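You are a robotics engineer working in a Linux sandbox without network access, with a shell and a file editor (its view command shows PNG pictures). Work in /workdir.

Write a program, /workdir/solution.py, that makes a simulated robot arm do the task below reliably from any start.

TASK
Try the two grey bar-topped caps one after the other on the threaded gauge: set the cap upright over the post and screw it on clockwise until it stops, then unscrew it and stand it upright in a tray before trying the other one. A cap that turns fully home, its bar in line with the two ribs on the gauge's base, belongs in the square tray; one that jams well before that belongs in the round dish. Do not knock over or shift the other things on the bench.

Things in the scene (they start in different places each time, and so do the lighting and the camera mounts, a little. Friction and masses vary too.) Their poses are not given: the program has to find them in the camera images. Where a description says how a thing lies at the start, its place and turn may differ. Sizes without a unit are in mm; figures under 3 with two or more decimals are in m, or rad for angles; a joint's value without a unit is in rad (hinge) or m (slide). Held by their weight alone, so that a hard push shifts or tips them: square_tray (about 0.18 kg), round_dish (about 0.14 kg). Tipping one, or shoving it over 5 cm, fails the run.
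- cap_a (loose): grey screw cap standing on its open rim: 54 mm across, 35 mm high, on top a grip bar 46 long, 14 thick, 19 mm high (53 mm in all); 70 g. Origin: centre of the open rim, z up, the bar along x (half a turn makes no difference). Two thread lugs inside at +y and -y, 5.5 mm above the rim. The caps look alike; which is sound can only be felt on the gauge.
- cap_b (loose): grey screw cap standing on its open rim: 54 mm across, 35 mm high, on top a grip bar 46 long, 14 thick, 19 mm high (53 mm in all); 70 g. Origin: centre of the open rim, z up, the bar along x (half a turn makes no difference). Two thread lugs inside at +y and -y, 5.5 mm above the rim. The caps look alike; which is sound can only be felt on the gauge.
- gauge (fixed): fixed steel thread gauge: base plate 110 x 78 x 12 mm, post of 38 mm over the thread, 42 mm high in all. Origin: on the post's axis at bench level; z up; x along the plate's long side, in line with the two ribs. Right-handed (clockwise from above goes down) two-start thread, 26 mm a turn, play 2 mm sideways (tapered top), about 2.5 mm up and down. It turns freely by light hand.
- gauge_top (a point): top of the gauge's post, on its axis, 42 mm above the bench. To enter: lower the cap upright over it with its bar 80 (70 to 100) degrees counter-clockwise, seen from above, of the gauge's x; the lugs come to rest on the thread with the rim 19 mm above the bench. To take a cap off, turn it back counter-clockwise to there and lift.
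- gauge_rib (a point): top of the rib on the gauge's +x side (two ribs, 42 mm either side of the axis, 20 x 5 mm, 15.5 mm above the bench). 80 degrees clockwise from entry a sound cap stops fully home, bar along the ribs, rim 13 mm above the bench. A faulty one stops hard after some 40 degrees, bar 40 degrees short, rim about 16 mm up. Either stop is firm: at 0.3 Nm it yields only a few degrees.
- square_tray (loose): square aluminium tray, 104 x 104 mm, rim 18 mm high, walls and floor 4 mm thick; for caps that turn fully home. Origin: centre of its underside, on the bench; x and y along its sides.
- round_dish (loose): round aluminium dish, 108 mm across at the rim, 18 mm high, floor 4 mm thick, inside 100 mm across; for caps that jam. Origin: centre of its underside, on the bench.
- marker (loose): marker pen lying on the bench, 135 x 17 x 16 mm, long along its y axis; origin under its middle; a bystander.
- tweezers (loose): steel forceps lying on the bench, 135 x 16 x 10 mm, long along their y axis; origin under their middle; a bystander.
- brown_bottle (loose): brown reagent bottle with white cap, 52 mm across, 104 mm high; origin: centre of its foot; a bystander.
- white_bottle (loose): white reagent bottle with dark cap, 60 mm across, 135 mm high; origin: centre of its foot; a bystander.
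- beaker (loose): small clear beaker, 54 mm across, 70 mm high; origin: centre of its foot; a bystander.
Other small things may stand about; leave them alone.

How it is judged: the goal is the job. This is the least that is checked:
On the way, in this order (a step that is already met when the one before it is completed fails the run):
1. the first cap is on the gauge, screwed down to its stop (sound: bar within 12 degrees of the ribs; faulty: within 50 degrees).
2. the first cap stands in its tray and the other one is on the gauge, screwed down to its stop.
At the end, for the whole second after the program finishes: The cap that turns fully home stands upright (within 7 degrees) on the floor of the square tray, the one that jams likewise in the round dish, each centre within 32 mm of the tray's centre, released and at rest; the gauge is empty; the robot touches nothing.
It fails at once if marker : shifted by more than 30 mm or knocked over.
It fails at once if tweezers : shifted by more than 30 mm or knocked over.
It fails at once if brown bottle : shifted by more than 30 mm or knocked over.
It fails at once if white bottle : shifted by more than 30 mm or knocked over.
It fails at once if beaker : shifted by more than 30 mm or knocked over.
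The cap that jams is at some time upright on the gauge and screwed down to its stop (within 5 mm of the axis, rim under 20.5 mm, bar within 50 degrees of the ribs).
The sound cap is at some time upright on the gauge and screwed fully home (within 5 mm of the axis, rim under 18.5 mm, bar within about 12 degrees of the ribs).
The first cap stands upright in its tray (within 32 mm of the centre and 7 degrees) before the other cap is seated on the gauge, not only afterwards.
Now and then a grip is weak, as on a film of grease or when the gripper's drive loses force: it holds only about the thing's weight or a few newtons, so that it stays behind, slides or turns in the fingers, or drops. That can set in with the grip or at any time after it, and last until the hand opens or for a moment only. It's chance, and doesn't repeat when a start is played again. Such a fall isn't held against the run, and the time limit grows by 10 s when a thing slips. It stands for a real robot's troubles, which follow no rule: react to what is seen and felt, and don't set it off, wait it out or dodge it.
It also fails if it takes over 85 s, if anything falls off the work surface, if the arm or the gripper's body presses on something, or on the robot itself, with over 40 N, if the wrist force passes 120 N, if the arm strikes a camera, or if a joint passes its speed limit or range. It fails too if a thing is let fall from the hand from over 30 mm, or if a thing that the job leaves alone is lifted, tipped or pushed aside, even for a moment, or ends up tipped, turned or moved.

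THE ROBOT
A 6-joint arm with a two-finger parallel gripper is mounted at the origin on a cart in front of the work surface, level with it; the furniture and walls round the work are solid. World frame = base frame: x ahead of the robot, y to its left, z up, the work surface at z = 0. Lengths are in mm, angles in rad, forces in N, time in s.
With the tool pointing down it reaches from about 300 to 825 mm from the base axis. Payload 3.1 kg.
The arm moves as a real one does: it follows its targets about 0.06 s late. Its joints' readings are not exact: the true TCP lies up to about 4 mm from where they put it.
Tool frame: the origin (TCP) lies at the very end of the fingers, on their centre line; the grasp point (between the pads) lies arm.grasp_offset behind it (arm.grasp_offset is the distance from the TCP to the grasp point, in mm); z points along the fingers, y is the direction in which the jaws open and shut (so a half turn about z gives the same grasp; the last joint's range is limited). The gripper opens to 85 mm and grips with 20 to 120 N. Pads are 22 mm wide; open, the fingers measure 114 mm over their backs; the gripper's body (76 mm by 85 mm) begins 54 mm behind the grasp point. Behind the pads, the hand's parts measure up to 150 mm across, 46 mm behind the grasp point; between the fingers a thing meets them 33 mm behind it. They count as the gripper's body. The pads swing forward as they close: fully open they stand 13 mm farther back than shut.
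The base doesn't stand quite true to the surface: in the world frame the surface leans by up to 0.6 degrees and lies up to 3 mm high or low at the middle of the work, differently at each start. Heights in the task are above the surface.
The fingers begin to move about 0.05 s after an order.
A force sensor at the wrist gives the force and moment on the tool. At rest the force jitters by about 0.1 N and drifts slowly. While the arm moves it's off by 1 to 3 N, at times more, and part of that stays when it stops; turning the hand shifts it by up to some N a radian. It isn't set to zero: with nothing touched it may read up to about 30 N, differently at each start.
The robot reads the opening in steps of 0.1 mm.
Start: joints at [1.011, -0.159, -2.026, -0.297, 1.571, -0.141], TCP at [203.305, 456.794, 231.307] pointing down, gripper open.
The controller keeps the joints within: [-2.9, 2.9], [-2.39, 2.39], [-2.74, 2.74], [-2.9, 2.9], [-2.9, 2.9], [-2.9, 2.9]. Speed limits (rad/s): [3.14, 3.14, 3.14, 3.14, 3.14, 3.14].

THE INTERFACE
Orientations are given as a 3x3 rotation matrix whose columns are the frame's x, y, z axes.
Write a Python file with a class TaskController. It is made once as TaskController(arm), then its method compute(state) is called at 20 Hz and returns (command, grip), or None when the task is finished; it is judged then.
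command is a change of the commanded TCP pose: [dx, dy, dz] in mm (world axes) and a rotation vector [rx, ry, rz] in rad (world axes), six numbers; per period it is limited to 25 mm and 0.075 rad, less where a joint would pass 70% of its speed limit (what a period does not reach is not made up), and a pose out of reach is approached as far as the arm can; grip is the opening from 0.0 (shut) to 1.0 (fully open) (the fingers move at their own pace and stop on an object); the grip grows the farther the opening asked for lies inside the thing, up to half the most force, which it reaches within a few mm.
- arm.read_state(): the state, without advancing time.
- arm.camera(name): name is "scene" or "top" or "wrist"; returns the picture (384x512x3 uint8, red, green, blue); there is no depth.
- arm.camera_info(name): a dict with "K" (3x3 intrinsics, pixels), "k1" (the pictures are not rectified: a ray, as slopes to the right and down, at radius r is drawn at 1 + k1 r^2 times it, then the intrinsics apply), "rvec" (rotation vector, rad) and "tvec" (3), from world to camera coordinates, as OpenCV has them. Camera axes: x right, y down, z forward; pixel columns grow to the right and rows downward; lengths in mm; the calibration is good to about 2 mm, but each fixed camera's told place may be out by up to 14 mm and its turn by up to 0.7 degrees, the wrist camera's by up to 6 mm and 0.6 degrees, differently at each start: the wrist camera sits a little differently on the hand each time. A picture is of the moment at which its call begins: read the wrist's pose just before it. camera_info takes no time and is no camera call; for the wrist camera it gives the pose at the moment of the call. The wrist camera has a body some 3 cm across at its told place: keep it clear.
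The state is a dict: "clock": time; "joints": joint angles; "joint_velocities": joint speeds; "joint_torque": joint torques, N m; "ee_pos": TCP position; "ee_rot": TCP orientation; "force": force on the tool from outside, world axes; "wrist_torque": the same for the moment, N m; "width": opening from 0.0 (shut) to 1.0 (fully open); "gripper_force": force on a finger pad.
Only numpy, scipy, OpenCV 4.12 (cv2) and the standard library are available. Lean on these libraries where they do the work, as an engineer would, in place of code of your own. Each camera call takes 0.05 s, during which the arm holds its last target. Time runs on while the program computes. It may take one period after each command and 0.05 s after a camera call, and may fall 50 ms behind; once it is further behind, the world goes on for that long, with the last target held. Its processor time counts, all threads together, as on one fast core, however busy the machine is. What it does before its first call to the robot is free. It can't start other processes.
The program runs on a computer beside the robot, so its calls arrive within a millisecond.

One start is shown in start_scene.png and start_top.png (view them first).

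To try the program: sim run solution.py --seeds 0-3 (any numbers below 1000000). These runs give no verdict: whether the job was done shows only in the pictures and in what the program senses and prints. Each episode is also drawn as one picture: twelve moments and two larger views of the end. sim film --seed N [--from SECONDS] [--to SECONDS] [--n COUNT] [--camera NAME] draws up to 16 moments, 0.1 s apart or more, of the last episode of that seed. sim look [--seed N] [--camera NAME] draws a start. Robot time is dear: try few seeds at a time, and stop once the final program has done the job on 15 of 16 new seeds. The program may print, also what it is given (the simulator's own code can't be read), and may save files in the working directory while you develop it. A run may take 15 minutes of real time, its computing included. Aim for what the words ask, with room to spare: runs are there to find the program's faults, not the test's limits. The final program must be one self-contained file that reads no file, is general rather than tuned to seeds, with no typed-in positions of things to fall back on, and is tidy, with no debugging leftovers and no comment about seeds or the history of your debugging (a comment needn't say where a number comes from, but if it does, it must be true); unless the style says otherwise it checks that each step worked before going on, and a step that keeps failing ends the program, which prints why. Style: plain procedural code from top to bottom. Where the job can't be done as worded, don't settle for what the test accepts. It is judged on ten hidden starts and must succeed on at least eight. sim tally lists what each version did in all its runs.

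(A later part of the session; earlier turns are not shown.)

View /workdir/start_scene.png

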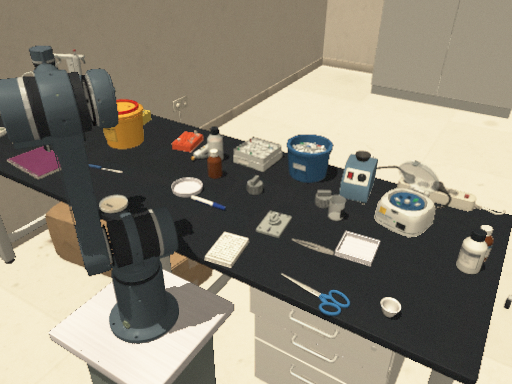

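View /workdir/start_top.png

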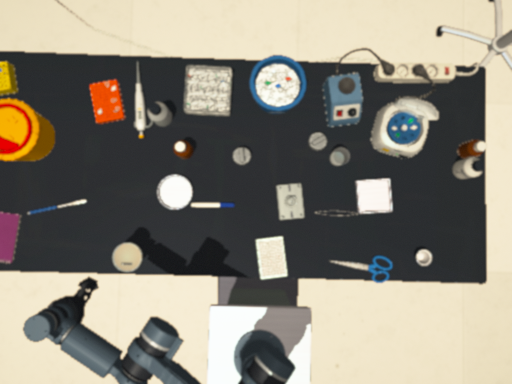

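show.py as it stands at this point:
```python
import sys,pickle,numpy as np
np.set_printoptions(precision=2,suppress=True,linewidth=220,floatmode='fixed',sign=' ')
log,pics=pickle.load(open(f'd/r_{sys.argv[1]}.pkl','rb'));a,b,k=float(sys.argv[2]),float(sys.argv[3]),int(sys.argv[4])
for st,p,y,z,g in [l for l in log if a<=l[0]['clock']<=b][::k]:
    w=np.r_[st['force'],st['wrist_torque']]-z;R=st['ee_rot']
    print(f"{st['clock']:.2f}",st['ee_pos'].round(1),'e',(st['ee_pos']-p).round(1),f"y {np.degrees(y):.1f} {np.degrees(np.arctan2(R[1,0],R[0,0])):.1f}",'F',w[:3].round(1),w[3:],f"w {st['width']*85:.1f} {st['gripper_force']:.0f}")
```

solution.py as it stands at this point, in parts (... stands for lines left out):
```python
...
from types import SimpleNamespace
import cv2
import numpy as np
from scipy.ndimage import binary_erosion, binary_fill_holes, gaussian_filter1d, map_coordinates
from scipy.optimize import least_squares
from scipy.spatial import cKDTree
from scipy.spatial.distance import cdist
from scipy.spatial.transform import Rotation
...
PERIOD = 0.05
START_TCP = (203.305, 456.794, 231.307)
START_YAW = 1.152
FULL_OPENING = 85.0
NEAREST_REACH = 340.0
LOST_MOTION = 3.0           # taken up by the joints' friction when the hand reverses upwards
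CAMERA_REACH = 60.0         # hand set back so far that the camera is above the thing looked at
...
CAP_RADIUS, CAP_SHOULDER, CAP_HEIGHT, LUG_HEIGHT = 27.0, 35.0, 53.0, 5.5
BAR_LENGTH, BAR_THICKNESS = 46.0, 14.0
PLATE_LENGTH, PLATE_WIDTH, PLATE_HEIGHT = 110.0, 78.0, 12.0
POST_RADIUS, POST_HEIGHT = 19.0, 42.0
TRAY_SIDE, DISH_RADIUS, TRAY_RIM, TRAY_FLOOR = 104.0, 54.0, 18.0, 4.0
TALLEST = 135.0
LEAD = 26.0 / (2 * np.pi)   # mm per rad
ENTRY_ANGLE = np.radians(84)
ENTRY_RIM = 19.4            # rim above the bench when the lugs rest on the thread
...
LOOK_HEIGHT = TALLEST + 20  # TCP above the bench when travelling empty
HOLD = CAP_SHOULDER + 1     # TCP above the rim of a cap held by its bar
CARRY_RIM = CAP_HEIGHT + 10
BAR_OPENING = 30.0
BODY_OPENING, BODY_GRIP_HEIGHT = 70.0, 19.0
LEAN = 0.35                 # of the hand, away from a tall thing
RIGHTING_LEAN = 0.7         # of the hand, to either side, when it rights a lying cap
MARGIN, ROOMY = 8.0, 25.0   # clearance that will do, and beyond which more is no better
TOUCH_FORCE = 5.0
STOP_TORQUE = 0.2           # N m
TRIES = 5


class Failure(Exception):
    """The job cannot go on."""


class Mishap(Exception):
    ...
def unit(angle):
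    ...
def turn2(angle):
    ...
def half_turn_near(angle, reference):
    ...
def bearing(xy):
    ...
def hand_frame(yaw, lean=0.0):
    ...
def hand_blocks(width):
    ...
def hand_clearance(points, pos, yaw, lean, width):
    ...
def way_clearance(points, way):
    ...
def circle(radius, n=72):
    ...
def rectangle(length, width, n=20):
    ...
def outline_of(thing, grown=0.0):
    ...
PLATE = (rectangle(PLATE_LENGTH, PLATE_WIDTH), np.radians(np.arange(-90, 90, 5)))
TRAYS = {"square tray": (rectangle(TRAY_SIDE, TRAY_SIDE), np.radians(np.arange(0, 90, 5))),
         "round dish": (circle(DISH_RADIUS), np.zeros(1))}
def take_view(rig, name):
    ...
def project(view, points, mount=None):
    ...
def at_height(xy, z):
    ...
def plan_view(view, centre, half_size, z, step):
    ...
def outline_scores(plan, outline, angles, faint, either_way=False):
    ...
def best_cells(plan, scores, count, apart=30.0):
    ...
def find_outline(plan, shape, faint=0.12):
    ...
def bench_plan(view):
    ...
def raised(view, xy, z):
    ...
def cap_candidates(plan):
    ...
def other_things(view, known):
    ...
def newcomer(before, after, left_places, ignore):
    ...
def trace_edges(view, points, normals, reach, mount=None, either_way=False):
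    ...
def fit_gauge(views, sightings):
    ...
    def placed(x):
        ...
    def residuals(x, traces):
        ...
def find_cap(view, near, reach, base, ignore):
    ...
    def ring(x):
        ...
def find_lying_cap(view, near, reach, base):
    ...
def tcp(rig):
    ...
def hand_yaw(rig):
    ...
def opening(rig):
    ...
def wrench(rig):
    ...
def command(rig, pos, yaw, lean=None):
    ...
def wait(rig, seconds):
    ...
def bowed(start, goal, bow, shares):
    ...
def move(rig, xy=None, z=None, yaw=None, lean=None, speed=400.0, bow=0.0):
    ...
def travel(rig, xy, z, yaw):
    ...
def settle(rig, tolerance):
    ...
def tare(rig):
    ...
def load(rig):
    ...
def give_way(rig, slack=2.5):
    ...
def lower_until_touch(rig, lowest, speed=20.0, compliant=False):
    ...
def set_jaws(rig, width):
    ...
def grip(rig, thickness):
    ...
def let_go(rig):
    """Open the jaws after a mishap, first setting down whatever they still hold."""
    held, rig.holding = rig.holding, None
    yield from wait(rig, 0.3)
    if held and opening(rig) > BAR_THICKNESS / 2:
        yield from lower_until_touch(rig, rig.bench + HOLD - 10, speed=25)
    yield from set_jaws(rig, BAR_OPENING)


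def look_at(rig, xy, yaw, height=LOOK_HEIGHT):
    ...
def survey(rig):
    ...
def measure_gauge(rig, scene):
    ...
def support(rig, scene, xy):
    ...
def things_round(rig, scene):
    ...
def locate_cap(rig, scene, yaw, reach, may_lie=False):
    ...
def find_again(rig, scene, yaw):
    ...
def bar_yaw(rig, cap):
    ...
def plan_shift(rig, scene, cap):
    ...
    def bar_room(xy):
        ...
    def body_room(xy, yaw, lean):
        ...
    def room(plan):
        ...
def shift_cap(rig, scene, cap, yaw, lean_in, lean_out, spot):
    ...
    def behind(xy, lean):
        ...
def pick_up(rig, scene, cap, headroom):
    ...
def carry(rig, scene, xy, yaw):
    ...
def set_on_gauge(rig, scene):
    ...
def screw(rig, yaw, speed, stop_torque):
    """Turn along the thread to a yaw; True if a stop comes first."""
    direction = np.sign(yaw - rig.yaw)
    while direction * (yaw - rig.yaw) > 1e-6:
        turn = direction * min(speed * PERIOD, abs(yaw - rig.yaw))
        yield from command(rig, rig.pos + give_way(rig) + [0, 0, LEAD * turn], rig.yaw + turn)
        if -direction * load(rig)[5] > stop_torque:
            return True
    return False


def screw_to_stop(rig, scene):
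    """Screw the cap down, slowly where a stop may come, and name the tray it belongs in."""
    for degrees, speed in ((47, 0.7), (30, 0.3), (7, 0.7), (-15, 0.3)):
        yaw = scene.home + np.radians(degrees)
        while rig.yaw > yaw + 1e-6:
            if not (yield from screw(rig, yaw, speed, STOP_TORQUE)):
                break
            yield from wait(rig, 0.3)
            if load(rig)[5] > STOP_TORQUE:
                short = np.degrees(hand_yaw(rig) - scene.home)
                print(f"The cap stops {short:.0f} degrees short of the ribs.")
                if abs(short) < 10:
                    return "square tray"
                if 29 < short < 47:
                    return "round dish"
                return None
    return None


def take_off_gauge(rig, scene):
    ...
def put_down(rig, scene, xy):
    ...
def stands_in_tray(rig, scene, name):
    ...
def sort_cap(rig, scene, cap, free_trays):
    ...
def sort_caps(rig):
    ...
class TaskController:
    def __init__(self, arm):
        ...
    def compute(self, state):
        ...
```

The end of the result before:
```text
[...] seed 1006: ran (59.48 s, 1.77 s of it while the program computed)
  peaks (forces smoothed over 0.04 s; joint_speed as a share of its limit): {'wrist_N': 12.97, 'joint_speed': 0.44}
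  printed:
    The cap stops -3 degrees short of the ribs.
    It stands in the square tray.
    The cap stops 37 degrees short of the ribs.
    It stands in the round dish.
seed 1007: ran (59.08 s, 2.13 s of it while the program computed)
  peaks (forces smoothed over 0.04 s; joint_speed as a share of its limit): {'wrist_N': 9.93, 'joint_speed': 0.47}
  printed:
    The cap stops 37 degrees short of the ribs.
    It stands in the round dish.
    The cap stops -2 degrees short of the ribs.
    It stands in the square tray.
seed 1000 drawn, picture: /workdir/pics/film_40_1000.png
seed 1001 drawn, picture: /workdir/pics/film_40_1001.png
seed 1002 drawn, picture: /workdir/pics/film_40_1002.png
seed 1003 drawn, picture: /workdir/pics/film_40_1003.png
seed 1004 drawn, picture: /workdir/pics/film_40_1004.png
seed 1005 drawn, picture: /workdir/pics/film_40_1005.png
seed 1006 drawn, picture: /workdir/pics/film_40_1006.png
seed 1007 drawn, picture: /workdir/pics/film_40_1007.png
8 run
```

```bash
cd /workdir; cat solution.py wrap.py > dev.py; cat >> dev.py <<'E'
def inject(s,st,r): return None if st['clock']>60 else r
E
sim run dev.py --seeds 1003,1005
```

View /workdir/pics/film_40_1005.png

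```text
seed 1003: ran (61.32 s, 2.02 s of it while the program computed)
  peaks (forces smoothed over 0.04 s; joint_speed as a share of its limit): {'wrist_N': 9.71, 'joint_speed': 0.47}
  printed:
    TAG 4448
    The cap stops 37 degrees short of the ribs.
    It stands in the round dish.
    The cap stops 7 degrees short of the ribs.
seed 1005: ran (61.31 s, 1.91 s of it while the program computed)
  peaks (forces smoothed over 0.04 s; joint_speed as a share of its limit): {'wrist_N': 11.72, 'joint_speed': 0.46}
  printed:
    TAG 9858
    The cap stops 24 degrees short of the ribs.
    At 32.6 s: the cap gave no clear result and is set back for a fresh grip.
    The cap stops 28 degrees short of the ribs.
    At 49.8 s: the cap gave no clear result and is set back for a fresh grip.
seed 1003 drawn, picture: /workdir/pics/film_42_1003.png
seed 1005 drawn, picture: /workdir/pics/film_42_1005.png
2 run
```

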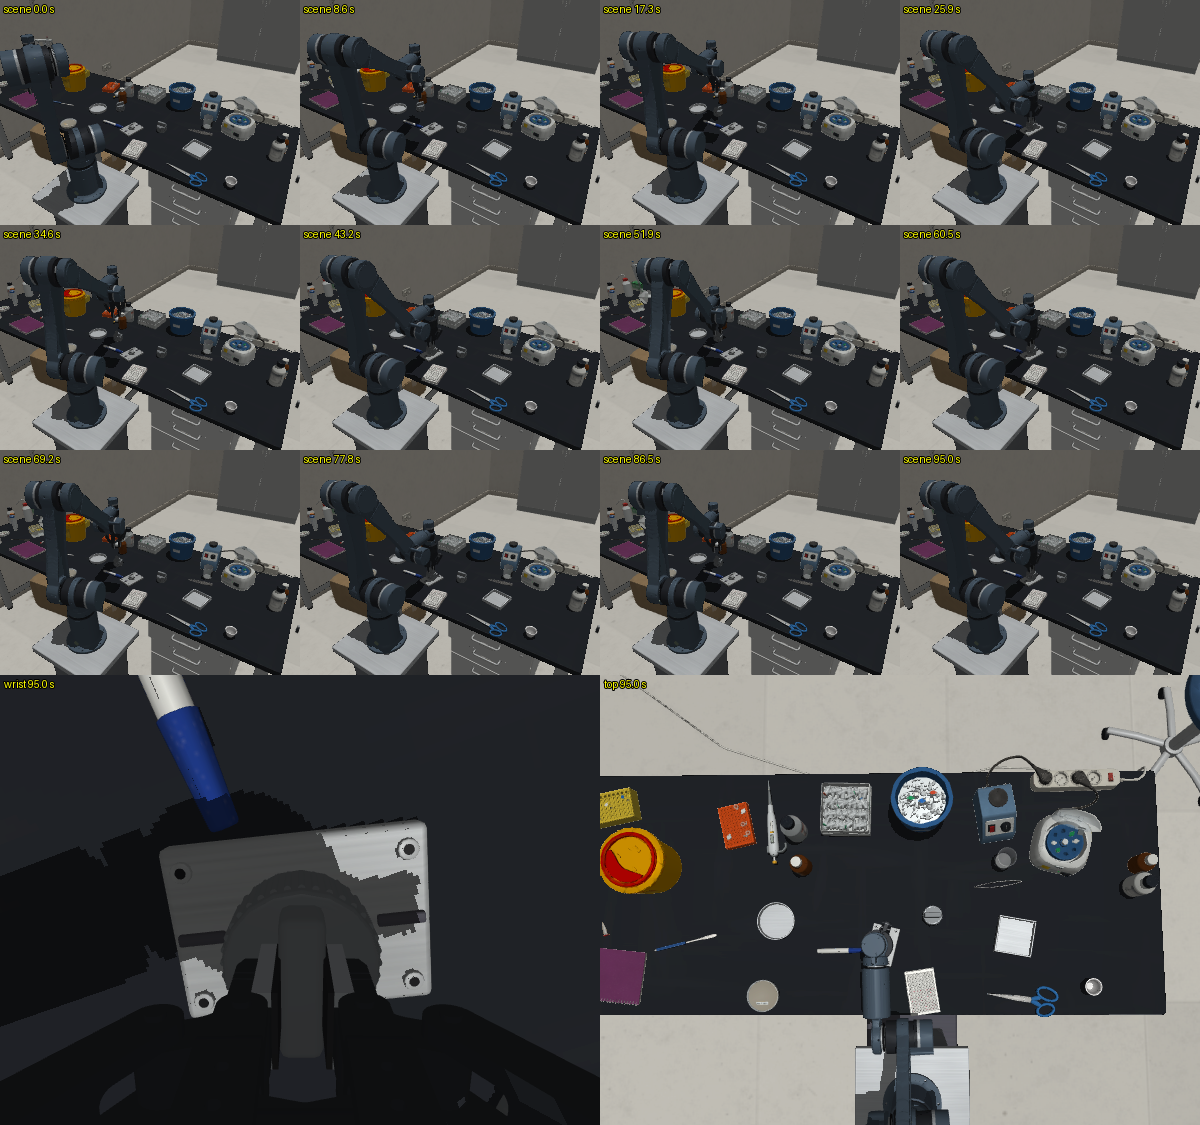

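```bash
cd /workdir; python3 show.py 9858 22.5 28.5 3; echo; python3 show.py 4448 47 55 3
```

```text
22.51 [ 440.00   81.00   96.80] e [ 1.30  0.70  9.30] y 68.9 69.0 F [-0.10 -1.10  0.30] [-0.03  0.00 -0.32] w 12.5 61
22.66 [ 438.50   80.40   87.60] e [-0.20  0.10  1.10] y 68.9 69.0 F [ 0.00 -0.90 -1.50] [-0.00  0.01 -0.31] w 12.5 61
22.81 [ 438.90   80.20   87.30] e [ 0.20 -0.10  0.70] y 68.9 68.9 F [-0.80 -0.50 -0.90] [-0.02 -0.01 -0.31] w 12.5 61
22.96 [ 439.10   80.40   87.00] e [ 0.40  0.00  2.40] y 68.9 68.9 F [-0.20  0.30  0.20] [ 0.01  0.01  0.01] w 12.5 61
23.11 [ 438.70   80.30   83.60] e [-0.00 -0.00  2.00] y 68.9 68.9 F [-0.00 -0.00 -0.40] [ 0.02  0.00 -0.00] w 12.5 61
23.26 [ 438.70   80.30   80.50] e [-0.00 -0.00  1.90] y 68.9 68.9 F [ 0.30  0.50  0.40] [ 0.00  0.01 -0.01] w 12.5 61
23.41 [ 438.70   80.30   77.50] e [-0.00 -0.00  1.90] y 68.9 68.9 F [ 0.40 -0.40 -0.10] [ 0.00 -0.01  0.00] w 12.5 61
23.56 [ 438.70   80.30   74.50] e [-0.00 -0.00  1.90] y 68.9 68.9 F [ 0.30  0.30 -0.30] [ 0.01  0.02  0.00] w 12.5 61
23.71 [ 438.70   80.30   71.50] e [-0.00 -0.00  1.90] y 68.9 68.9 F [ 0.60  0.20 -0.20] [ 0.01 -0.01  0.00] w 12.5 61
23.86 [ 438.70   80.30   68.50] e [ 0.00 -0.00  1.90] y 68.9 68.9 F [ 0.50  0.40  0.40] [ 0.01  0.00 -0.00] w 12.5 61
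24.01 [ 438.70   80.30   65.50] e [ 0.00 -0.00  1.90] y 68.9 68.9 F [ 0.10 -0.30  0.50] [ 0.00 -0.01 -0.00] w 12.5 61
24.16 [ 438.70   80.30   62.50] e [ 0.00 -0.00  1.90] y 68.9 68.9 F [ 0.20  0.50 -0.20] [ 0.02  0.00 -0.00] w 12.5 61
24.31 [ 438.70   80.30   59.50] e [ 0.00 -0.00  1.90] y 68.9 68.9 F [ 0.20 -0.00 -0.10] [ 0.00  0.01 -0.01] w 12.5 61
24.46 [ 438.70   80.30   56.50] e [ 0.00 -0.00  1.90] y 68.9 68.9 F [-0.30  0.40  0.30] [ 0.01 -0.00 -0.00] w 12.5 61
24.61 [ 438.70   80.30   53.50] e [ 0.00 -0.00  1.90] y 68.9 68.9 F [ 0.00 -0.10  0.70] [ 0.01  0.01 -0.01] w 12.5 61
24.76 [ 439.60   80.40   52.90] e [ 0.90  0.10  0.10] y 64.9 68.7 F [ 0.10  0.30  4.30] [ 0.03 -0.09  0.01] w 12.5 62
24.91 [ 439.30   80.50   52.60] e [ 0.60  0.10  0.30] y 58.9 63.1 F [-0.20  0.30  1.90] [-0.02 -0.02  0.02] w 12.5 62
25.06 [ 439.20   80.50   52.50] e [ 0.50  0.10  0.60] y 52.9 57.1 F [-0.20  0.20  0.20] [ 0.01  0.02  0.04] w 12.5 61
25.21 [ 438.80   80.50   51.80] e [ 0.10  0.10  0.30] y 46.9 51.1 F [-0.20  0.70  1.10] [ 0.00  0.02  0.06] w 12.5 61
25.36 [ 438.70   80.40   51.30] e [-0.00  0.10  0.30] y 40.8 45.1 F [ 1.50 -0.40  1.30] [ 0.01  0.00  0.08] w 12.5 61
25.51 [ 438.70   80.40   50.90] e [-0.00  0.10  0.30] y 34.8 39.1 F [ 0.50 -0.40  0.60] [ 0.02  0.03  0.11] w 12.5 61
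25.66 [ 438.70   80.40   50.50] e [ 0.00  0.10  0.20] y 31.1 33.3 F [ 0.10  1.00  1.00] [ 0.03  0.03  0.13] w 12.5 61
25.81 [ 438.70   80.40   50.30] e [-0.00  0.10  0.10] y 28.5 30.4 F [ 0.70 -0.10  0.90] [ 0.01  0.02  0.13] w 12.5 61
25.96 [ 438.70   80.50   50.10] e [-0.00  0.10  0.10] y 25.9 27.8 F [ 0.30 -0.50  1.40] [ 0.03  0.01  0.15] w 12.5 61
26.11 [ 438.70   80.50   49.90] e [-0.00  0.10  0.10] y 23.3 25.2 F [ 0.40  0.20  0.70] [ 0.04  0.02  0.15] w 12.5 61
26.26 [ 438.70   80.50   49.70] e [-0.00  0.10  0.10] y 20.8 22.5 F [ 0.10  0.30  1.30] [ 0.02  0.02  0.16] w 12.5 61
26.41 [ 438.70   80.50   49.50] e [-0.00  0.10  0.10] y 18.2 19.9 F [ 0.00  0.00  1.00] [ 0.03  0.03  0.17] w 12.5 61
26.56 [ 438.70   80.40   49.40] e [ 0.00  0.10  0.10] y 15.6 17.3 F [ 0.60  0.30  0.90] [ 0.04  0.03  0.18] w 12.5 61
26.71 [ 438.70   80.50   49.20] e [ 0.00  0.10  0.30] y 10.9 14.6 F [ 0.90  0.40  0.60] [ 0.03  0.01  0.18] w 12.5 61
26.86 [ 438.70   80.50   48.70] e [-0.00  0.10 -0.00] y 8.9 9.4 F [ 0.60  0.40  1.50] [ 0.03  0.02  0.21] w 12.5 61
27.01 [ 438.70   80.50   48.70] e [-0.00  0.10 -0.00] y 8.9 8.9 F [ 0.60  0.30  0.90] [ 0.03  0.02  0.23] w 12.5 61
27.16 [ 438.70   80.50   48.70] e [-0.00  0.10 -0.30] y 12.9 9.2 F [ 0.80  1.10  0.30] [ 0.05  0.01  0.20] w 12.5 61
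27.31 [ 438.10   80.30   49.70] e [-0.60 -0.00 -2.70] y 18.1 13.2 F [-0.70  0.10  0.40] [-0.02  0.10  0.19] w 12.5 61
27.46 [ 437.60   80.50   49.90] e [-1.10  0.10 -3.00] y 25.8 20.5 F [ 0.20  0.20 -0.50] [ 0.01  0.01  0.17] w 12.5 61
27.61 [ 437.40   80.60   50.20] e [-1.30  0.20 -3.30] y 33.5 28.2 F [ 1.40 -0.10 -0.20] [ 0.07  0.00  0.14] w 12.5 61
27.76 [ 437.20   80.50   50.70] e [-1.40  0.20 -3.40] y 41.3 35.9 F [-0.00  0.30 -0.70] [-0.03 -0.15  0.10] w 12.5 61
27.91 [ 437.10   80.30   51.10] e [-1.60 -0.10 -3.50] y 49.0 43.7 F [ 0.80  0.10  0.80] [-0.02 -0.22  0.08] w 12.5 61
28.06 [ 437.20   80.00   51.80] e [-1.50 -0.40 -3.40] y 56.7 51.4 F [ 1.50 -0.70  0.80] [-0.02 -0.54  0.03] w 12.5 61
28.21 [ 437.10   79.70   52.30] e [-1.70 -0.60 -3.40] y 64.5 59.1 F [ 4.90 -0.60 -0.10] [-0.03 -0.78  0.01] w 12.5 61
28.36 [ 437.10   79.60   52.80] e [-1.80 -0.70 -3.30] y 68.9 66.7 F [ 5.80  0.20  0.30] [ 0.04 -1.13 -0.02] w 12.5 61

47.02 [589.80 -29.90 100.40] e [  0.40 -18.40   2.70] y 77.3 69.4 F [ 0.80  1.30 -1.50] [ 0.12  0.07 -0.11] w 12.5 61
47.17 [590.40 -10.40 100.40] e [  3.60 -16.10   2.70] y 86.7 80.1 F [ 1.80 -1.10 -0.20] [ 0.12  0.10 -0.15] w 12.5 61
47.32 [ 587.50    7.10   98.90] e [  3.10 -10.60   1.20] y 93.3 88.8 F [ 0.50  2.30 -0.90] [ 0.12  0.15 -0.16] w 12.5 61
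47.47 [ 585.00   22.10   98.50] e [ 1.90 -1.40  0.80] y 96.4 94.6 F [ 0.20 -0.00 -0.80] [ 0.07  0.18 -0.18] w 12.5 61
47.62 [ 584.00   25.10   98.20] e [ 1.00  1.20  4.30] y 96.7 96.6 F [ 0.20  0.60 -0.10] [ 0.13  0.17 -0.20] w 12.5 61
47.77 [ 584.90   25.00   95.10] e [ 1.90  1.10  8.40] y 96.7 96.7 F [ 0.50  0.40  0.40] [ 0.11  0.14 -0.19] w 12.5 61
47.92 [ 583.40   24.90   88.50] e [ 0.40  1.00  1.80] y 96.7 96.7 F [ 0.30  0.60 -0.80] [ 0.12  0.17 -0.19] w 12.5 61
48.07 [ 583.40   24.70   87.90] e [ 0.30  0.80  1.20] y 96.7 96.7 F [ 0.20  0.50 -0.30] [ 0.12  0.17 -0.20] w 12.5 61
48.22 [ 583.20   24.60   87.20] e [ 0.20  0.70  0.60] y 96.7 96.7 F [-0.10  0.20 -0.20] [ 0.12  0.18 -0.20] w 12.5 61
48.37 [ 583.10   24.60   86.90] e [ 0.10  0.70  0.30] y 96.7 96.7 F [ 0.20  0.50 -0.40] [ 0.12  0.17 -0.21] w 12.5 61
48.52 [ 583.30   24.50   87.00] e [ 0.30  0.60  0.30] y 96.7 96.7 F [-0.20  0.20 -0.30] [ 0.13  0.17 -0.20] w 12.5 61
48.67 [ 582.90   24.60   86.70] e [-0.10  0.70 -0.00] y 96.7 96.7 F [ 0.40  0.30 -0.20] [ 0.13  0.17 -0.20] w 12.5 61
48.82 [ 582.90   24.60   86.70] e [-0.10  0.70 -0.00] y 96.7 96.7 F [ 0.40  0.50 -0.40] [ 0.13  0.16 -0.20] w 12.5 61
48.97 [ 582.90   24.20   86.60] e [-0.10  0.30 -0.00] y 96.7 96.7 F [-0.00  0.20 -0.40] [ 0.11  0.17 -0.20] w 12.5 61
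49.12 [ 583.10   23.90   86.60] e [ 0.00  0.00  1.90] y 96.7 96.6 F [-0.10  0.20  0.60] [ 0.00  0.01  0.00] w 12.5 61
49.27 [ 582.80   23.90   83.30] e [-0.20 -0.00  1.60] y 96.7 96.6 F [-0.10 -0.30  0.50] [ 0.00  0.01 -0.00] w 12.5 61
49.42 [ 582.90   23.90   80.40] e [-0.10 -0.00  1.80] y 96.7 96.6 F [-0.40  0.10  0.00] [-0.00  0.01  0.00] w 12.5 61
49.57 [ 583.00   23.90   77.50] e [-0.00 -0.00  1.90] y 96.7 96.6 F [-0.10 -0.20 -0.00] [ 0.00 -0.00  0.00] w 12.5 61
49.72 [ 583.00   23.80   74.60] e [-0.00 -0.10  1.90] y 96.7 96.6 F [ 0.00  0.60 -0.30] [ 0.00  0.01  0.01] w 12.5 61
49.87 [ 583.00   23.70   71.60] e [-0.00 -0.20  1.90] y 96.7 96.6 F [-0.10 -0.00  0.20] [ 0.01  0.00  0.01] w 12.5 61
50.02 [ 583.00   23.70   68.60] e [-0.00 -0.20  1.90] y 96.7 96.6 F [-0.50 -0.20 -0.20] [-0.01  0.01  0.00] w 12.5 61
50.17 [ 583.00   23.70   65.60] e [-0.00 -0.20  1.90] y 96.7 96.6 F [-0.50  0.10 -0.10] [ 0.01 -0.01  0.00] w 12.5 61
50.32 [ 583.00   23.70   62.60] e [-0.00 -0.20  1.90] y 96.7 96.6 F [-0.10 -0.30 -0.30] [-0.01 -0.01  0.01] w 12.5 61
50.47 [ 583.00   23.70   59.60] e [ 0.00 -0.20  1.90] y 96.7 96.6 F [ 0.20  0.00  0.30] [ 0.01 -0.00  0.01] w 12.5 61
50.62 [ 583.00   23.70   56.60] e [-0.00 -0.20  1.90] y 96.7 96.6 F [-0.40  0.80  0.70] [ 0.01 -0.01  0.01] w 12.5 61
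50.77 [ 583.30   23.80   54.10] e [ 0.30 -0.10  2.40] y 96.7 96.6 F [-1.60  0.90  4.80] [ 0.16  0.44 -0.01] w 12.5 62
50.92 [ 584.40   24.00   54.00] e [ 1.40  0.10 -0.00] y 92.6 96.4 F [-0.10  2.30  8.50] [ 0.45  0.16  0.02] w 12.5 62
51.07 [ 584.20   23.80   53.80] e [ 1.20 -0.10 -0.30] y 86.6 90.9 F [-1.30  0.10  6.50] [ 0.20  0.24  0.03] w 12.5 62
51.22 [ 584.00   23.70   53.50] e [ 1.00 -0.20 -0.20] y 80.6 84.9 F [ 0.50 -0.20  3.00] [ 0.04 -0.01  0.04] w 12.5 61
51.37 [ 583.80   23.70   53.20] e [ 0.80 -0.20 -0.00] y 74.6 78.8 F [-0.50  0.30  1.20] [ 0.01 -0.02  0.07] w 12.5 61
51.52 [ 583.80   23.70   53.20] e [ 0.80 -0.20  0.40] y 68.6 72.8 F [-0.60  0.90 -0.20] [ 0.00 -0.07  0.09] w 12.5 61
51.67 [ 583.80   23.70   53.20] e [ 0.80 -0.20  0.80] y 62.6 66.8 F [-0.80  0.60  0.00] [-0.03 -0.07  0.10] w 12.5 61
51.82 [ 583.50   23.70   52.70] e [ 0.50 -0.20  0.50] y 58.8 61.1 F [-1.00 -0.40 -0.30] [-0.03 -0.09  0.11] w 12.5 61
51.97 [ 583.10   23.70   52.00] e [ 0.10 -0.20  0.10] y 56.2 58.2 F [-0.60  0.10 -0.90] [-0.03 -0.11  0.13] w 12.5 61
52.12 [ 583.00   23.70   51.80] e [-0.00 -0.10  0.00] y 53.6 55.5 F [-0.10  0.30 -0.70] [-0.03 -0.12  0.14] w 12.5 61
52.27 [ 582.90   23.70   51.50] e [-0.10 -0.20 -0.10] y 51.1 52.9 F [-0.50 -0.20 -0.80] [-0.04 -0.13  0.14] w 12.5 61
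52.42 [ 582.80   23.80   51.30] e [-0.20 -0.10 -0.10] y 48.5 50.3 F [ 0.50 -0.60 -0.00] [-0.04 -0.13  0.15] w 12.5 61
52.57 [ 583.00   23.70   51.30] e [-0.10 -0.20  0.10] y 45.9 47.7 F [ 0.30  0.30 -0.30] [-0.05 -0.13  0.15] w 12.5 61
52.72 [ 583.00   23.70   51.10] e [-0.00 -0.20  0.10] y 43.3 45.0 F [ 0.00  0.10 -0.40] [-0.04 -0.14  0.16] w 12.5 61
52.87 [ 583.10   23.70   51.00] e [ 0.00 -0.20  0.30] y 38.6 42.3 F [-0.50  0.40 -0.50] [-0.07 -0.13  0.17] w 12.5 61
53.02 [ 583.10   23.70   50.60] e [ 0.10 -0.20  0.40] y 32.6 36.6 F [-0.20 -0.20  0.30] [-0.07 -0.16  0.18] w 12.5 61
53.17 [ 583.20   23.70   50.30] e [ 0.20 -0.20  0.50] y 26.6 30.6 F [ 0.40  0.10  0.20] [-0.10 -0.16  0.19] w 12.5 61
53.32 [ 583.30   23.70   50.00] e [ 0.30 -0.20  0.20] y 26.6 26.7 F [ 0.10  0.00 -0.10] [-0.10 -0.17  0.19] w 12.5 61
53.47 [ 582.90   23.80   49.70] e [-0.10 -0.10 -0.10] y 26.6 26.6 F [ 0.00  0.20 -0.20] [-0.10 -0.18  0.20] w 12.5 61
53.62 [ 582.90   23.70   49.70] e [-0.10 -0.20  0.20] y 22.6 24.5 F [-0.60  0.30  0.60] [-0.11 -0.18  0.20] w 12.5 61
53.77 [ 582.90   23.80   49.40] e [-0.10 -0.10 -0.10] y 22.6 22.6 F [-0.10 -0.30 -0.20] [-0.11 -0.17  0.20] w 12.5 61
53.92 [ 583.00   23.70   49.50] e [-0.00 -0.20  0.10] y 20.6 22.6 F [-0.20 -0.20 -0.10] [-0.11 -0.18  0.20] w 12.5 61
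54.07 [ 583.00   23.70   49.50] e [-0.00 -0.20  0.20] y 19.7 19.9 F [-0.10  0.30 -0.00] [-0.12 -0.17  0.21] w 12.5 61
54.22 [ 583.00   23.70   49.50] e [-0.00 -0.20  0.10] y 19.7 19.6 F [ 0.20  0.30 -0.00] [-0.11 -0.18  0.21] w 12.5 61
54.37 [ 583.00   23.70   49.10] e [-0.10 -0.20 -0.50] y 23.7 19.9 F [ 0.40  0.90  0.10] [-0.12 -0.18  0.21] w 12.5 61
54.52 [ 582.70   23.70   49.40] e [-0.30 -0.20 -3.50] y 28.8 24.0 F [-1.40 -0.10 -0.50] [-0.12 -0.13  0.20] w 12.5 61
54.67 [ 582.60   24.10   49.50] e [-0.40  0.20 -4.00] y 36.6 31.2 F [ 1.10  2.30  1.90] [ 0.09 -0.35  0.17] w 12.5 61
54.82 [ 582.60   24.10   50.10] e [-0.40  0.20 -4.00] y 44.3 38.9 F [ 0.70  0.90  2.00] [ 0.19 -0.32  0.16] w 12.5 61
54.97 [ 582.40   24.20   50.50] e [-0.60  0.30 -4.20] y 52.0 46.7 F [ 0.70  1.20  2.10] [ 0.23 -0.23  0.13] w 12.5 61
```

```bash
cd /workdir; python3 - <<'E'
s=open('solution.py').read()
def rep(a,b):
    global s
    assert a in s,a
    s=s.replace(a,b)
rep("STOP_TORQUE = 0.2           # N m\n","STOP_TORQUE = 0.2           # N m\nTORQUE_DRIFT = 0.6          # N m per rad; a gentler rise is the sensor's drift, not a stop\n")
rep('''    """Turn along the thread to a yaw; True if a stop comes first."""''','''    """Turn along the thread to a yaw; True if a stop comes first.

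    The sensor's zero shifts as the hand turns, so it is tracked and only a steep rise counts.
    """''')
rep('''        if -direction * load(rig)[5] > stop_torque:''','''        drift = TORQUE_DRIFT * abs(turn)
        rig.zero[5] += np.clip(load(rig)[5], -drift, drift)
        if -direction * load(rig)[5] > stop_torque:''')
rep('''BAR_THICKNESS / 2:
''','''BAR_THICKNESS / 2:
        yield from tare(rig)
''')
rep('print(f"The cap stops {short:.0f} degrees short of the ribs.")','print(f"The cap stops with its bar at {round(short)} degrees to the ribs.")')
open('solution.py','w').write(s)
E
cat solution.py wrap.py > dev.py; sim run dev.py --seeds 1003,1005
```

```text
seed 1003: ran (64.61 s, 2.41 s of it while the program computed)
  peaks (forces smoothed over 0.04 s; joint_speed as a share of its limit): {'wrist_N': 9.76, 'joint_speed': 0.47}
  printed:
    TAG 4448
    The cap stops with its bar at 34 degrees to the ribs.
    It stands in the round dish.
    The cap stops with its bar at -4 degrees to the ribs.
    It stands in the square tray.
seed 1005: ran (58.26 s, 2.71 s of it while the program computed)
  peaks (forces smoothed over 0.04 s; joint_speed as a share of its limit): {'wrist_N': 11.39, 'joint_speed': 0.46}
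  printed:
    TAG 9858
    The cap stops with its bar at -4 degrees to the ribs.
    It stands in the square tray.
    The cap stops with its bar at 37 degrees to the ribs.
    It stands in the round dish.
seed 1003 drawn, picture: /workdir/pics/film_44_1003.png
seed 1005 drawn, picture: /workdir/pics/film_44_1005.png
2 run
```

```bash
cd /workdir; sed -i 's/if 29 < short < 47:/if 26 < short < 48:/' solution.py; python3 show.py 4448 15 35 1 | awk -F'[][]' '{split($8,t," "); if (t[3]>0.06) print}' | tail -14; sim run solution.py --seeds 2000-2007
```

```text
32.05 [ 574.10   35.30  154.40] e [-4.20 12.60 -0.10] y -46.0 -38.2 F [-1.10  0.70 -0.30] [-0.27 -0.14  0.19] w 29.9 0
32.10 [ 575.50   29.60  154.40] e [-4.00 12.50 -0.10] y -49.7 -42.0 F [-0.90 -1.00 -0.60] [-0.29 -0.14  0.17] w 29.9 0
32.15 [ 576.80   23.90  154.40] e [-3.90 12.40 -0.10] y -53.4 -45.8 F [ 0.70 -1.80  1.40] [-0.29 -0.15  0.18] w 29.9 0
32.20 [ 578.10   18.20  154.40] e [-3.70 12.30 -0.20] y -57.0 -49.5 F [-0.40  0.20  0.90] [-0.31 -0.13  0.16] w 29.9 0
32.25 [ 579.30   12.70  154.40] e [-3.60 12.20 -0.20] y -60.5 -53.2 F [-0.10 -2.20  0.40] [-0.30 -0.12  0.16] w 29.9 0
32.30 [ 580.40    7.20  154.40] e [-3.50 12.00 -0.20] y -64.0 -56.8 F [-0.10 -0.00 -0.50] [-0.32 -0.11  0.14] w 29.9 0
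32.35 [ 581.40    1.70  154.40] e [-3.30 11.80 -0.20] y -67.4 -60.4 F [-1.60 -0.30  0.60] [-0.32 -0.09  0.12] w 29.9 0
32.40 [582.40  -3.60 154.40] e [-3.20 11.60 -0.20] y -70.8 -63.9 F [-0.70  1.80  1.40] [-0.32 -0.09  0.12] w 29.9 0
32.45 [583.30  -8.80 154.40] e [-3.10 11.40 -0.20] y -74.0 -67.3 F [-1.00  1.30  1.70] [-0.33 -0.08  0.10] w 29.9 0
32.50 [584.20 -14.00 154.40] e [-3.00 11.20 -0.20] y -77.2 -70.6 F [-0.50  1.50  1.80] [-0.32 -0.07  0.10] w 29.9 0
32.55 [585.10 -19.00 154.40] e [-2.90 11.00 -0.10] y -80.3 -73.9 F [ 0.90 -0.60  1.50] [-0.33 -0.06  0.09] w 29.9 0
32.60 [585.80 -23.90 154.40] e [-2.80 10.70 -0.20] y -83.3 -77.0 F [ 0.50 -1.60  1.20] [-0.34 -0.06  0.08] w 29.9 0
32.65 [586.50 -28.70 154.40] e [-2.70 10.40 -0.20] y -86.2 -80.1 F [ 0.00 -2.20  0.80] [-0.35 -0.03  0.07] w 29.9 0
32.70 [587.20 -33.30 154.40] e [-2.60 10.20 -0.20] y -89.0 -83.1 F [ 0.70 -0.70  1.50] [-0.34 -0.04  0.08] w 29.9 0
seed 2000: ran (52.56 s, 2.16 s of it while the program computed)
  peaks (forces smoothed over 0.04 s; joint_speed as a share of its limit): {'wrist_N': 11.11, 'joint_speed': 0.47}
  printed:
    The cap stops with its bar at -3 degrees to the ribs.
    It stands in the square tray.
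    The cap stops with its bar at 37 degrees to the ribs.
    It stands in the round dish.
seed 2001: ran (52.23 s, 1.62 s of it while the program computed)
  peaks (forces smoothed over 0.04 s; joint_speed as a share of its limit): {'wrist_N': 15.06, 'joint_speed': 0.44}
  printed:
    The cap stops with its bar at 36 degrees to the ribs.
    It stands in the round dish.
    The cap stops with its bar at -3 degrees to the ribs.
    It stands in the square tray.
seed 2002: ran (63.82 s, 2.82 s of it while the program computed)
  peaks (forces smoothed over 0.04 s; joint_speed as a share of its limit): {'wrist_N': 11.19, 'joint_speed': 0.54}
  printed:
    The cap stops with its bar at 37 degrees to the ribs.
    It stands in the round dish.
    The cap stops with its bar at -3 degrees to the ribs.
    It stands in the square tray.
seed 2003: ran (53.68 s, 1.78 s of it while the program computed)
  peaks (forces smoothed over 0.04 s; joint_speed as a share of its limit): {'wrist_N': 9.11, 'joint_speed': 0.44}
  printed:
    The cap stops with its bar at 36 degrees to the ribs.
    It stands in the round dish.
    The cap stops with its bar at -2 degrees to the ribs.
    It stands in the square tray.
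seed 2004: ran (51.9 s, 1.8 s of it while the program computed)
  peaks (forces smoothed over 0.04 s; joint_speed as a share of its limit): {'wrist_N': 10.46, 'joint_speed': 0.44}
  printed:
    The cap stops with its bar at -4 degrees to the ribs.
    It stands in the square tray.
    The cap stops with its bar at 35 degrees to the ribs.
    It stands in the round dish.
seed 2005: ran (61.68 s, 2.48 s of it while the program computed)
  peaks (forces smoothed over 0.04 s; joint_speed as a share of its limit): {'wrist_N': 9.57, 'joint_speed': 0.45}
  printed:
    The cap stops with its bar at -3 degrees to the ribs.
    It stands in the square tray.
    The cap stops with its bar at 36 degrees to the ribs.
    It stands in the round dish.
seed 2006: ran (71.23 s, 2.67 s of it while the program computed)
  peaks (forces smoothed over 0.04 s; joint_speed as a share of its limit): {'wrist_N': 11.08, 'joint_speed': 0.51}
  printed:
    The cap stops with its bar at -3 degrees to the ribs.
    It stands in the square tray.
    At 47.1 s: the jaws went from 14.0 to 4.5 mm.
    The cap stops with its bar at 36 degrees to the ribs.
    It stands in the round dish.
seed 2007: ran (73.88 s, 3.38 s of it while the program computed)
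  peaks (forces smoothed over 0.04 s; joint_speed as a share of its limit): {'wrist_N': 8.99, 'joint_speed': 0.45}
  printed:
    The cap stops with its bar at -3 degrees to the ribs.
    It stands in the square tray.
    The cap stops with its bar at 36 degrees to the ribs.
    It stands in the round dish.
seed 2000 drawn, picture: /workdir/pics/film_52_2000.png
seed 2001 drawn, picture: /workdir/pics/film_52_2001.png
seed 2002 drawn, picture: /workdir/pics/film_52_2002.png
seed 2003 drawn, picture: /workdir/pics/film_52_2003.png
seed 2004 drawn, picture: /workdir/pics/film_52_2004.png
seed 2005 drawn, picture: /workdir/pics/film_52_2005.png
seed 2006 drawn, picture: /workdir/pics/film_52_2006.png
seed 2007 drawn, picture: /workdir/pics/film_52_2007.png
8 run
```

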